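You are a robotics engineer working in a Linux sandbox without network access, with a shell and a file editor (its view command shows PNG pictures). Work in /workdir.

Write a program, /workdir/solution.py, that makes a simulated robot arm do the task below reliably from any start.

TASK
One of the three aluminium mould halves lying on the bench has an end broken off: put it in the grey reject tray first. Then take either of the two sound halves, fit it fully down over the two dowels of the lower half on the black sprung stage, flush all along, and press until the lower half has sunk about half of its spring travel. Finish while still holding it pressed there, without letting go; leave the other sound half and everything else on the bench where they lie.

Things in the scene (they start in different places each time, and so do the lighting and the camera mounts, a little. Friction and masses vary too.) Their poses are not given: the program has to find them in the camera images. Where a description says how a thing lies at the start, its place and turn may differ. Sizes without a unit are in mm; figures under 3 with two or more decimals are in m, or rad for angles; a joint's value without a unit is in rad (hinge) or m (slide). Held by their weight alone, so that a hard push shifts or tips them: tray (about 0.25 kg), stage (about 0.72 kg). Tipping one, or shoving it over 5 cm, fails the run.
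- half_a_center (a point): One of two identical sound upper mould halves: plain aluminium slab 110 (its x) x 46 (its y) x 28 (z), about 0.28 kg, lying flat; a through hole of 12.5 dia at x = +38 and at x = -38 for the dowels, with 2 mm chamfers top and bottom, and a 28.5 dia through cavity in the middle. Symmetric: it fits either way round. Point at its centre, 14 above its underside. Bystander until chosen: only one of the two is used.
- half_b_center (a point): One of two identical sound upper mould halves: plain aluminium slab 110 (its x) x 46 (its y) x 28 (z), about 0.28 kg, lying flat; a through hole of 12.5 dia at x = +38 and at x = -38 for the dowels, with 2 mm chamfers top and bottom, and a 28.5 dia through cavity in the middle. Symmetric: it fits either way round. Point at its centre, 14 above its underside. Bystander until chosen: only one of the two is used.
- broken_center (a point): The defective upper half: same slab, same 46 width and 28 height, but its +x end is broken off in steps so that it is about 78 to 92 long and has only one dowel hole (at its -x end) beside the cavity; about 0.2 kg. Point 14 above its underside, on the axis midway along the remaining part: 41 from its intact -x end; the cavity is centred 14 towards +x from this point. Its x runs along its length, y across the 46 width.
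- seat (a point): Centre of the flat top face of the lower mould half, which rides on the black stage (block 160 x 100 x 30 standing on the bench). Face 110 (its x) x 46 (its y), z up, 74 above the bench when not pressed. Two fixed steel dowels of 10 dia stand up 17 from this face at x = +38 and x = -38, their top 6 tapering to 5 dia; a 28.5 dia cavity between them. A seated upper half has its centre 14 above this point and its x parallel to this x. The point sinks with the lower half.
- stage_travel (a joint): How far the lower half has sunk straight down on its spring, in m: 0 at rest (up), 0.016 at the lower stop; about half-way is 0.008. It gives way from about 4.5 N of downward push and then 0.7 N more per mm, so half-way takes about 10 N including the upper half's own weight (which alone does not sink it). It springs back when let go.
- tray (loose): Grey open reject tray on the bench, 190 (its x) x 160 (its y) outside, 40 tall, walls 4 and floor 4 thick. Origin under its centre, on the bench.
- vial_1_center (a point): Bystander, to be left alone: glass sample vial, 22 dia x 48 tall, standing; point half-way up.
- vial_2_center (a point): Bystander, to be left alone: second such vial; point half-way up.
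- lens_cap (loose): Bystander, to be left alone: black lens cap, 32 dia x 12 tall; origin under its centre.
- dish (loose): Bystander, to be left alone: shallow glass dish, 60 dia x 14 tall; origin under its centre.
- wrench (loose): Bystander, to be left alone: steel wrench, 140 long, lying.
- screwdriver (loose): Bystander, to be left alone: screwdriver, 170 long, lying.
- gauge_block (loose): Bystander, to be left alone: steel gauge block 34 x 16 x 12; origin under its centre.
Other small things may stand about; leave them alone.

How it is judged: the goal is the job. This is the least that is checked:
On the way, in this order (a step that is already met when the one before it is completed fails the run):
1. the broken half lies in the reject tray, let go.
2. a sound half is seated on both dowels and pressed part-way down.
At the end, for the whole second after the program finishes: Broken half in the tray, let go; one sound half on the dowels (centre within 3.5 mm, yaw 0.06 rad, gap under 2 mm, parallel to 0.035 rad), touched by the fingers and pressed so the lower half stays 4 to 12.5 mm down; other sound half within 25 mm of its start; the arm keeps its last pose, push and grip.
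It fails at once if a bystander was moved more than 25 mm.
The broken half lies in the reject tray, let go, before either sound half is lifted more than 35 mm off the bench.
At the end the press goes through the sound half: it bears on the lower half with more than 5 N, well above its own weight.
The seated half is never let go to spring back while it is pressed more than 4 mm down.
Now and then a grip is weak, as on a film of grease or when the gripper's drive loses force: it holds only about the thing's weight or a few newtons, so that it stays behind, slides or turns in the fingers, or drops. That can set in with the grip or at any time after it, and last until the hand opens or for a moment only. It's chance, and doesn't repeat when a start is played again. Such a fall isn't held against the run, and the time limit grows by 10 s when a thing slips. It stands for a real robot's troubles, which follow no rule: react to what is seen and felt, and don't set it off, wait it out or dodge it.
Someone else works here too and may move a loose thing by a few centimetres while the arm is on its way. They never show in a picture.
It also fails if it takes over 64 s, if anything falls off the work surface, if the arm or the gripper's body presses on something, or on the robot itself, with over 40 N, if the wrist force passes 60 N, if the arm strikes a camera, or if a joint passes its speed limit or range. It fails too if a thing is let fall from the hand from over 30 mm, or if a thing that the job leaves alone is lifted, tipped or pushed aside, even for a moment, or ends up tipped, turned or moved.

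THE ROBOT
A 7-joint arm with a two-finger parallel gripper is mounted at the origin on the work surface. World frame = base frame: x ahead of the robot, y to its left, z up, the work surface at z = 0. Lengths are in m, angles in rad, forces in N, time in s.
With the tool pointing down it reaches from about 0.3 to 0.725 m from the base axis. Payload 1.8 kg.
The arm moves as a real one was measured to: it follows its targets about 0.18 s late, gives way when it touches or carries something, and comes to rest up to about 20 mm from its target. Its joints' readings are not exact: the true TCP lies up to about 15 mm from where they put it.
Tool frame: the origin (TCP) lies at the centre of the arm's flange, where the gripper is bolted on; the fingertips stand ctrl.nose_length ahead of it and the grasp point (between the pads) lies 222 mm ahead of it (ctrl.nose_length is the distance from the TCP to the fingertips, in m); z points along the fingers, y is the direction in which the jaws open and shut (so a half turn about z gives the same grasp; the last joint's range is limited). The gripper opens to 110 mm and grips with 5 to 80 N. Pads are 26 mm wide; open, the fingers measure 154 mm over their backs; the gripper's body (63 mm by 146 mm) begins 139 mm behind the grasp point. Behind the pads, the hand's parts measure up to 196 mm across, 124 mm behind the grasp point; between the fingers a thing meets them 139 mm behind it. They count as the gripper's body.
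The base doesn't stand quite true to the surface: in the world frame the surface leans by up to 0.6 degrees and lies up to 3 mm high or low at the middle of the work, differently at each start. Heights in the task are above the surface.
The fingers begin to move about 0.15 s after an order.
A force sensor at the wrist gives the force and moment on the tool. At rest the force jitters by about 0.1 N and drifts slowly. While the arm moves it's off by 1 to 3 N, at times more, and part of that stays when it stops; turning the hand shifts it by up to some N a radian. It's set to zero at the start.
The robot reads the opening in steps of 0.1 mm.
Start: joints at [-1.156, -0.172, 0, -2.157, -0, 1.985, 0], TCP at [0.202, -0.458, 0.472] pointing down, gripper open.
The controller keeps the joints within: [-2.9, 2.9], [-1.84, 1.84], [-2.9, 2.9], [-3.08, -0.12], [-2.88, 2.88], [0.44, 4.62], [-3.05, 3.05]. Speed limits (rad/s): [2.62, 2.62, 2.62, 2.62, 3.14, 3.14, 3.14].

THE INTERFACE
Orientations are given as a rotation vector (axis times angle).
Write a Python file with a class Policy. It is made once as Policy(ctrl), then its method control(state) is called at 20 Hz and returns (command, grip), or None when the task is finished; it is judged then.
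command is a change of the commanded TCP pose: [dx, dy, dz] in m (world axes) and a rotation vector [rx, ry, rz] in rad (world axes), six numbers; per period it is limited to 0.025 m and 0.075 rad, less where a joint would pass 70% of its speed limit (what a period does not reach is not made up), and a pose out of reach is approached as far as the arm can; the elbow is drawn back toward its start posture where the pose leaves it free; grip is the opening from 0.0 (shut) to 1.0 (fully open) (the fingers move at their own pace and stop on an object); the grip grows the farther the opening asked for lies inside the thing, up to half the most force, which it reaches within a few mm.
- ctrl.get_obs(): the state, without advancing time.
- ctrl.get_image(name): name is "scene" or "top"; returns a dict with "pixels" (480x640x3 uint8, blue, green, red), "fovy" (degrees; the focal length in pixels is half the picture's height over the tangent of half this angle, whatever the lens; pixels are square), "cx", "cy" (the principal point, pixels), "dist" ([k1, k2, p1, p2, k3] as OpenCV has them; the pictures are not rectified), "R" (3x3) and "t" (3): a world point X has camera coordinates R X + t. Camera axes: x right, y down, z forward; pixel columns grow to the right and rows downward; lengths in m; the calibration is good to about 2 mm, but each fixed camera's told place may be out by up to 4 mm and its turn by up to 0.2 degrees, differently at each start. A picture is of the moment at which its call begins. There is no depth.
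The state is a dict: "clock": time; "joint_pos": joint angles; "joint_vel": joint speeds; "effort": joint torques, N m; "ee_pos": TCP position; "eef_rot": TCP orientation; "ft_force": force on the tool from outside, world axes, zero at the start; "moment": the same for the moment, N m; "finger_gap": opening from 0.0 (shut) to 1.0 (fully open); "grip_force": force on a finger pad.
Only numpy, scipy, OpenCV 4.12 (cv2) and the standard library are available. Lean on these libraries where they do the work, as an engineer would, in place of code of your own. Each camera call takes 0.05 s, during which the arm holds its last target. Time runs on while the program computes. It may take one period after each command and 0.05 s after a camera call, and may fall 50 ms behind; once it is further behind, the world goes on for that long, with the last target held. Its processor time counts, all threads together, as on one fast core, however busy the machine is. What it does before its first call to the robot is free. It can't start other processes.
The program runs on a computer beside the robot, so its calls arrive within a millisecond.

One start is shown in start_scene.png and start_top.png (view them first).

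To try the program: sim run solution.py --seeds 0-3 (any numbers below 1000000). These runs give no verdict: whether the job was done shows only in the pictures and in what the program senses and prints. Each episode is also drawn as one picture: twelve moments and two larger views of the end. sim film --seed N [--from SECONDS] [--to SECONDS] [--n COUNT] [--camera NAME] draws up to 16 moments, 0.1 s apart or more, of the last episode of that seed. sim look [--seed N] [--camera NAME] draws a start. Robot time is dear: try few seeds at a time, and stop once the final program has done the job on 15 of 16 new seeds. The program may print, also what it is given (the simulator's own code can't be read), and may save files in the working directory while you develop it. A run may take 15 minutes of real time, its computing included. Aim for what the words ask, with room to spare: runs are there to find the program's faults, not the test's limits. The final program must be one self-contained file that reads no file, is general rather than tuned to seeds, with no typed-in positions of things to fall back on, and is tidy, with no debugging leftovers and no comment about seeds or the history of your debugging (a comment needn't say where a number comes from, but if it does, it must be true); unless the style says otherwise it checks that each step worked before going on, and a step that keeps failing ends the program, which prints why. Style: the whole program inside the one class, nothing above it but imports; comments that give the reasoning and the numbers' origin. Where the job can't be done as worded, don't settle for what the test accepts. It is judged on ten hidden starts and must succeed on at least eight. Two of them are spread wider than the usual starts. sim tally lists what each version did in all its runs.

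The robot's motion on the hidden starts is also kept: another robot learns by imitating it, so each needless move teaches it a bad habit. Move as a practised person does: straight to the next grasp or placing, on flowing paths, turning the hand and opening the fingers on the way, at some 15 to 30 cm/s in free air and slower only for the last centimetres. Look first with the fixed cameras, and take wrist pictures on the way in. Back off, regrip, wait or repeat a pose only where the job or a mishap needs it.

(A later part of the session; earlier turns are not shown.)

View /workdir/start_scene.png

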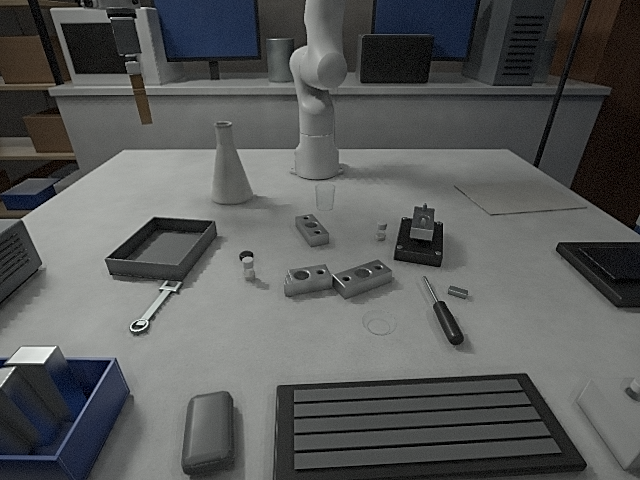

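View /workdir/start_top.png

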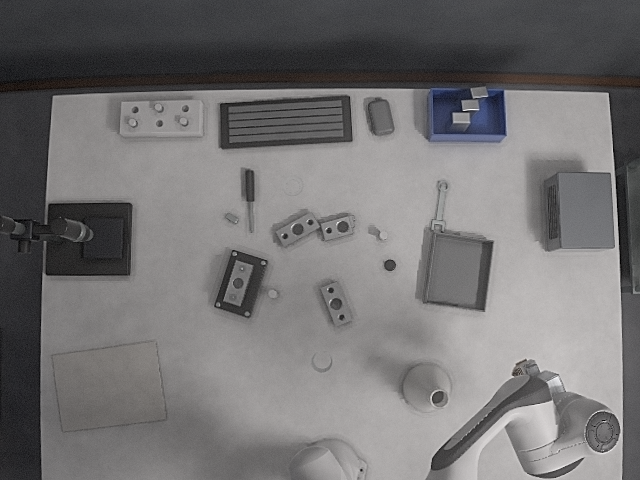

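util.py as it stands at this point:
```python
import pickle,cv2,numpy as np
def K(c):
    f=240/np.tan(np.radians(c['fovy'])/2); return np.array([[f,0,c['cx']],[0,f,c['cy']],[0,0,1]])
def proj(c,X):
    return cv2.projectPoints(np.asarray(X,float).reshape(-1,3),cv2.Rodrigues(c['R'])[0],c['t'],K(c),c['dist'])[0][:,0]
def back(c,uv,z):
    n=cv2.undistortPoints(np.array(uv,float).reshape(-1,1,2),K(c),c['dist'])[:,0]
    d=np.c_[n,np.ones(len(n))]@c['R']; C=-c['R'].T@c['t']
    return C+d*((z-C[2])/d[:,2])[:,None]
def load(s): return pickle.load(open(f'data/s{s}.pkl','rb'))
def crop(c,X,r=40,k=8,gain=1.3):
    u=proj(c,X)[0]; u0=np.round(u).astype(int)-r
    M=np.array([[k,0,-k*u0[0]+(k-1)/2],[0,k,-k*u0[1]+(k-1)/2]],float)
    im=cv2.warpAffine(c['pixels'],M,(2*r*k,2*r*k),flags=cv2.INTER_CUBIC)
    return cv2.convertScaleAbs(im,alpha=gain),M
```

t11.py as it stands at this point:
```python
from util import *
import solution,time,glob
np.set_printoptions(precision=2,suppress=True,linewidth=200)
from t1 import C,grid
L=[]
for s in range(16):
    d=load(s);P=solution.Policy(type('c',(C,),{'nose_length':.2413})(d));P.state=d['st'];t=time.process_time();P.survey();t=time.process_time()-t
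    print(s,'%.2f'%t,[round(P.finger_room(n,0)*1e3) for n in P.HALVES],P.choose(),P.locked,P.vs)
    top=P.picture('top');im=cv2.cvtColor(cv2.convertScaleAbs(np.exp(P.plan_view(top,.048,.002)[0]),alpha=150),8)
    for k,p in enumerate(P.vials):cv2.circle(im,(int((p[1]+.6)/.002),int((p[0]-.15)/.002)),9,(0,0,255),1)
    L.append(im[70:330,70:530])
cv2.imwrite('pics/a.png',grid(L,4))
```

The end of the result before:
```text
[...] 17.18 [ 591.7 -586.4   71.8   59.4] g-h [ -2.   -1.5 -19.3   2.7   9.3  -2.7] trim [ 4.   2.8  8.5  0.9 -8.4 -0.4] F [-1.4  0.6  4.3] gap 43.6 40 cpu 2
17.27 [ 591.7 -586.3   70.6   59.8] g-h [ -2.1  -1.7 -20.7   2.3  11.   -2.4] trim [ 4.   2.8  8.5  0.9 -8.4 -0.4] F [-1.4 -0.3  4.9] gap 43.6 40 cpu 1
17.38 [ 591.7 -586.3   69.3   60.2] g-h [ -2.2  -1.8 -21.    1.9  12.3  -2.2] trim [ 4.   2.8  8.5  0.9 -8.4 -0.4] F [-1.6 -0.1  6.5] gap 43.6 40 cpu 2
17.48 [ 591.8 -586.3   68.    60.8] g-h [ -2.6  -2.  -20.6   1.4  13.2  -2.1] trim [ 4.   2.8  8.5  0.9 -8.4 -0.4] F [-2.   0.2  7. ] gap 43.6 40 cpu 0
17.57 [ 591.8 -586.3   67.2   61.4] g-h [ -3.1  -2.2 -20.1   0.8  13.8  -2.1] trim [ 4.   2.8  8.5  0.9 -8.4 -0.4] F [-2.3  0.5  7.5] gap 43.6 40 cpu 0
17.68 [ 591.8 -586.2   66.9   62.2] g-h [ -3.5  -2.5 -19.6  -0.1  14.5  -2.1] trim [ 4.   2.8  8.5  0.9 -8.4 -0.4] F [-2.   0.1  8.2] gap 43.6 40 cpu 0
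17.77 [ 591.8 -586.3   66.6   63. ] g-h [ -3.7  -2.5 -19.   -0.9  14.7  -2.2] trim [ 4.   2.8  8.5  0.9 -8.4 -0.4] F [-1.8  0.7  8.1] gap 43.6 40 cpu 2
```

```bash
cd /workdir; cat > cop.py <<'E'
import pickle,sys,numpy as np
from scipy.spatial.transform import Rotation as Ro
np.set_printoptions(precision=1,suppress=True,linewidth=220)
for sd in sys.argv[2:]:
    L=pickle.load(open(f'data/run{sd}.pkl','rb'));T=L['ticks']
    i=len(T)-1
    while T[i]['touch']:i-=1
    b=T[i-12:i-6];F0=np.mean([k['st']['ft_force'] for k in b],0);M0=np.mean([k['st']['moment'] for k in b],0);yaw=L['x'][30];Rz=Ro.from_euler('z',yaw).as_matrix()
    print(sd,'joints',L['x'][:7]*1e3,'cam',L['x'][7:22]*1e3,'held',L['x'][22:28]*1e3)
    for j in (list(range(i-4,len(T)-3,3)) if sys.argv[1]=='a' else [len(T)-4]):
        k=T[j];s=k['st'];F=np.mean([q['st']['ft_force'] for q in T[j:j+3]],0)-F0;M=np.mean([q['st']['moment'] for q in T[j:j+3]],0)-M0
        r=Ro.from_rotvec(s['eef_rot']).apply([0,0,.245]);Mt=(M-np.cross(r,F))@Rz
        print('  %.2f'%s['clock'],'F',F@Rz,'M',M*1e3,'Mtip',Mt*1e3,'cop',np.array([-Mt[1],Mt[0]])/max(F[2],1)*1e3,'tilt',(k['here']-T[i-6]['here'])[[5,4,3]]*1e3,'z %.1f'%(k['here'][2]*1e3))
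E
python3 cop.py a 0 1 2 3; cat > endv.py <<'E'
import pickle,sys,numpy as np,cv2
from util import *
o=[]
for sd in sys.argv[1:]:
    L=pickle.load(open(f'data/run{sd}.pkl','rb'));p=L['pics'][-1];c=dict(p['cam'],pixels=p['px']);x=L['x']
    a=crop(c,[x[28],x[29],.07],30,6,1.6)[0];b=crop(c,[x[31],x[32],.02],60,3,1.6)[0]
    cv2.putText(a,sd,(5,20),0,.7,(0,0,255),2);o.append(np.vstack([a,b]))
o+=[o[0]*0]*(-len(o)%4);cv2.imwrite('pics/a.png',np.vstack([np.hstack(o[i:i+4]) for i in range(0,len(o),4)]))
E
python3 endv.py 0 1 2 3
```

View /workdir/pics/a.png

```text
0 joints [-2.2 11.9  7.9 -2.5 18.3  8.5 -9.3] cam [ 1.3  0.4  0.3 -3.3 -1.9 -1.2  2.2  1.4 -1.8 -0.6 -2.7 -0.3  2.1  1.5 -0. ] held [-2.3  0.   4.1 -0.  -1.2  0.7]
  17.22 F [-0.5 -0.1 -0.3] M [-75.4 105.8  10.5] Mtip [-29.2 -12.4  12. ] cop [ 12.4 -29.2] tilt [ 0.2  0.4 -2. ] z 84.1
  17.37 F [-1.2 -0.3  0.5] M [-126.2  312.    19. ] Mtip [11.2 48.6 21.9] cop [-48.6  11.2] tilt [ 0.3  0.6 -1.4] z 78.0
  17.52 F [-2.   0.5  4.4] M [126.1 669.8  30.1] Mtip [148.4 142.2  36.2] cop [-32.3  33.7] tilt [ 0.7  0.5 -1.3] z 74.1
  17.67 F [-2.5  0.8  5.1] M [144.8 757.2  32.5] Mtip [130.5  83.8  39.8] cop [-16.5  25.6] tilt [ 1.9 -0.8 -2. ] z 73.9
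  17.82 F [-2.   0.9  6.6] M [185.2 801.   49.1] Mtip [138.5 242.5  55.1] cop [-36.8  21. ] tilt [ 1.9 -2.8 -2.8] z 72.7
  17.97 F [-2.3  1.3  8.3] M [244.2 858.7  57.5] Mtip [131.2 231.2  64.4] cop [-27.7  15.7] tilt [ 1.2 -5.1 -3.2] z 70.2
  18.12 F [-2.2  0.9  9.3] M [246.5 923.7  70.1] Mtip [247.  314.3  76.8] cop [-34.   26.7] tilt [ 0.7 -7.  -3.6] z 68.1
  18.27 F [-2.5  0.6  9.8] M [222.6 967.   72.6] Mtip [299.2 302.   80.5] cop [-30.8  30.5] tilt [ 0.3 -9.1 -4.1] z 67.0
1 joints [ 3.3  8.2  5.5  0.2 19.1  2.3  4.5] cam [-1.5 -2.9 -0.9 -1.9  4.1  1.1 -0.9  0.1 -1.4 -2.8  3.5  1.3  2.8 -7.2 -4.7] held [  2.6   0.8   4.3  -0.6 -11.5  -0.7]
  16.45 F [-0.1 -0.2 -0.2] M [-3.7 52.  -8.2] Mtip [52.  25.4 -8.9] cop [-25.4  52. ] tilt [-0.4  3.  -0.2] z 87.9
  16.60 F [-0.5  0.2  1.4] M [ 22.3 236.6  -8.6] Mtip [43.1 86.3 -5.8] cop [-61.6  30.7] tilt [-0.7  3.6  0.2] z 82.0
  16.75 F [-1.7  1.3  5.5] M [180.9 680.5 -26.8] Mtip [ 89.  148.5 -14. ] cop [-26.8  16. ] tilt [-0.8  3.6  0.6] z 77.2
  16.90 F [-1.5  1.1  6.3] M [198.6 694.8 -12.2] Mtip [147.5 197.9  -1.4] cop [-31.5  23.5] tilt [ 0.2  2.6 -0.1] z 76.9
  17.05 F [-1.2  1.1  7.1] M [216.3 735.1   8.7] Mtip [183.4 291.5  18.5] cop [-41.1  25.8] tilt [-0.2  0.1 -0.5] z 75.7
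  17.20 F [-1.4  1.1  8.2] M [317.2 809.4  24.6] Mtip [305.1 275.8  35.1] cop [-33.7  37.3] tilt [-1.1 -2.5 -0.9] z 73.8
  17.35 F [-1.5  1.   9.4] M [372.2 884.5  29.7] Mtip [410.1 307.4  39.9] cop [-32.5  43.4] tilt [-1.4 -4.  -1.3] z 71.7
  17.50 F [-1.4  1.2 10.2] M [423.4 904.7   3.8] Mtip [434.8 339.   14.1] cop [-33.4  42.8] tilt [-1.6 -5.  -1.1] z 70.3
2 joints [ -1.2  10.2   9.1   2.   20.4   5.1 -10.3] cam [ 1.9 -1.5  1.   1.8 -0.2 -2.9 -0.1  0.8 -1.   1.8  3.   4.8  2.4 -2.8 10.7] held [-2.2 -0.3  2.6  0.3  7.8 -1.6]
  16.22 F [ 0.1 -0.4 -0.4] M [11.5 27.4  8.2] Mtip [92.5 42.8  8.8] cop [-42.8  92.5] tilt [-1.7  2.   0.4] z 89.3
  16.37 F [-0.3 -0.9  1.1] M [-47.7 158.8   9.8] Mtip [133.6  77.5  10.8] cop [-69.6 119.9] tilt [-1.5  1.9  0.2] z 84.3
  16.52 F [-1.2 -1.8  4.7] M [-269.   461.4   -3.7] Mtip [40.9 85.1 -2.3] cop [-18.1   8.7] tilt [-1.8  1.8  0.2] z 80.5
  16.67 F [-1.3 -1.9  5.3] M [-281.5  514.8   -7.7] Mtip [ 45.6 107.2  -5.8] cop [-20.2   8.6] tilt [-2.1  0.9  0.6] z 80.3
  16.82 F [-1.1 -2.   6.7] M [-290.3  497.2  -19.3] Mtip [ 52.  137.7 -16.8] cop [-20.6   7.8] tilt [-1.  -1.4  0.6] z 78.9
  16.97 F [-0.8 -1.2  7.5] M [-360.3  559.5   -2.5] Mtip [-231.4  252.8   -1.1] cop [-33.7 -30.9] tilt [ 0.4 -3.8  0.6] z 77.1
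  17.12 F [-1.6 -1.4  8.9] M [-442.1  650.7   13.9] Mtip [-288.4  124.5   14.2] cop [-14.1 -32.6] tilt [ 1.3 -5.5  0.8] z 75.1
  17.27 F [-1.4 -1.5  9.7] M [-484.9  680.8   48.3] Mtip [-313.3  204.5   49.5] cop [-21.2 -32.4] tilt [ 1.5 -6.3  0.7] z 73.4
3 joints [ 3.   7.1  6.6 -1.4 18.2  6.1 10.3] cam [ 1.1  1.1  0.1  0.9  0.6 -1.3 -1.5 -1.   1.6  1.   3.   3.1  1.2  5.4  3.9] held [  0.8   0.2   1.8  -0.2 -14.3   0.2]
  16.43 F [-0.5 -0.1  0.1] M [ 11.7 -17.    7.3] Mtip [  28.3 -136.     7.9] cop [136.   28.3] tilt [ 0.5 -0.4 -1.9] z 85.0
  16.57 F [-0.7  0.   1.8] M [-108.4  221.9   29.7] Mtip [-99.1  41.4  31. ] cop [-23.5 -56.3] tilt [ 1.2 -1.  -1.7] z 79.6
  16.73 F [-1.5  0.5  5.3] M [ 54.6 575.3  16.2] Mtip [-13.6 186.2  19.9] cop [-35.3  -2.6] tilt [ 1.9 -1.5 -2.1] z 75.1
  16.88 F [-1.5  1.1  5.9] M [ 72.7 608.6   1.1] Mtip [-145.9  214.     6.1] cop [-36.5 -24.9] tilt [ 3.  -3.2 -2.5] z 74.8
  17.02 F [-1.1  0.6  7.2] M [ 95.3 602.1 -27.1] Mtip [ -8.9 304.6 -24.2] cop [-42.5  -1.2] tilt [ 2.8 -5.4 -1.8] z 73.7
  17.18 F [-0.9  0.7  8. ] M [166.5 620.6 -20.5] Mtip [ 46.6 368.9 -18. ] cop [-46.    5.8] tilt [ 2.2 -8.6 -1.5] z 71.8
  17.32 F [-1.4  0.5  9.6] M [231.9 692.7 -23.8] Mtip [161.9 327.3 -20.9] cop [-34.   16.8] tilt [  1.9 -10.9  -0.9] z 69.9
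  17.48 F [-1.6  0.9 10.4] M [292.  734.4 -22.2] Mtip [123.2 306.4 -18.7] cop [-29.5  11.9] tilt [  1.6 -12.4  -0.1] z 68.0
  17.62 F [-1.5  0.8 11.2] M [325.  751.3 -47.4] Mtip [192.5 357.8 -44.4] cop [-31.9  17.1] tilt [  1.6 -13.4   1. ] z 67.0
```

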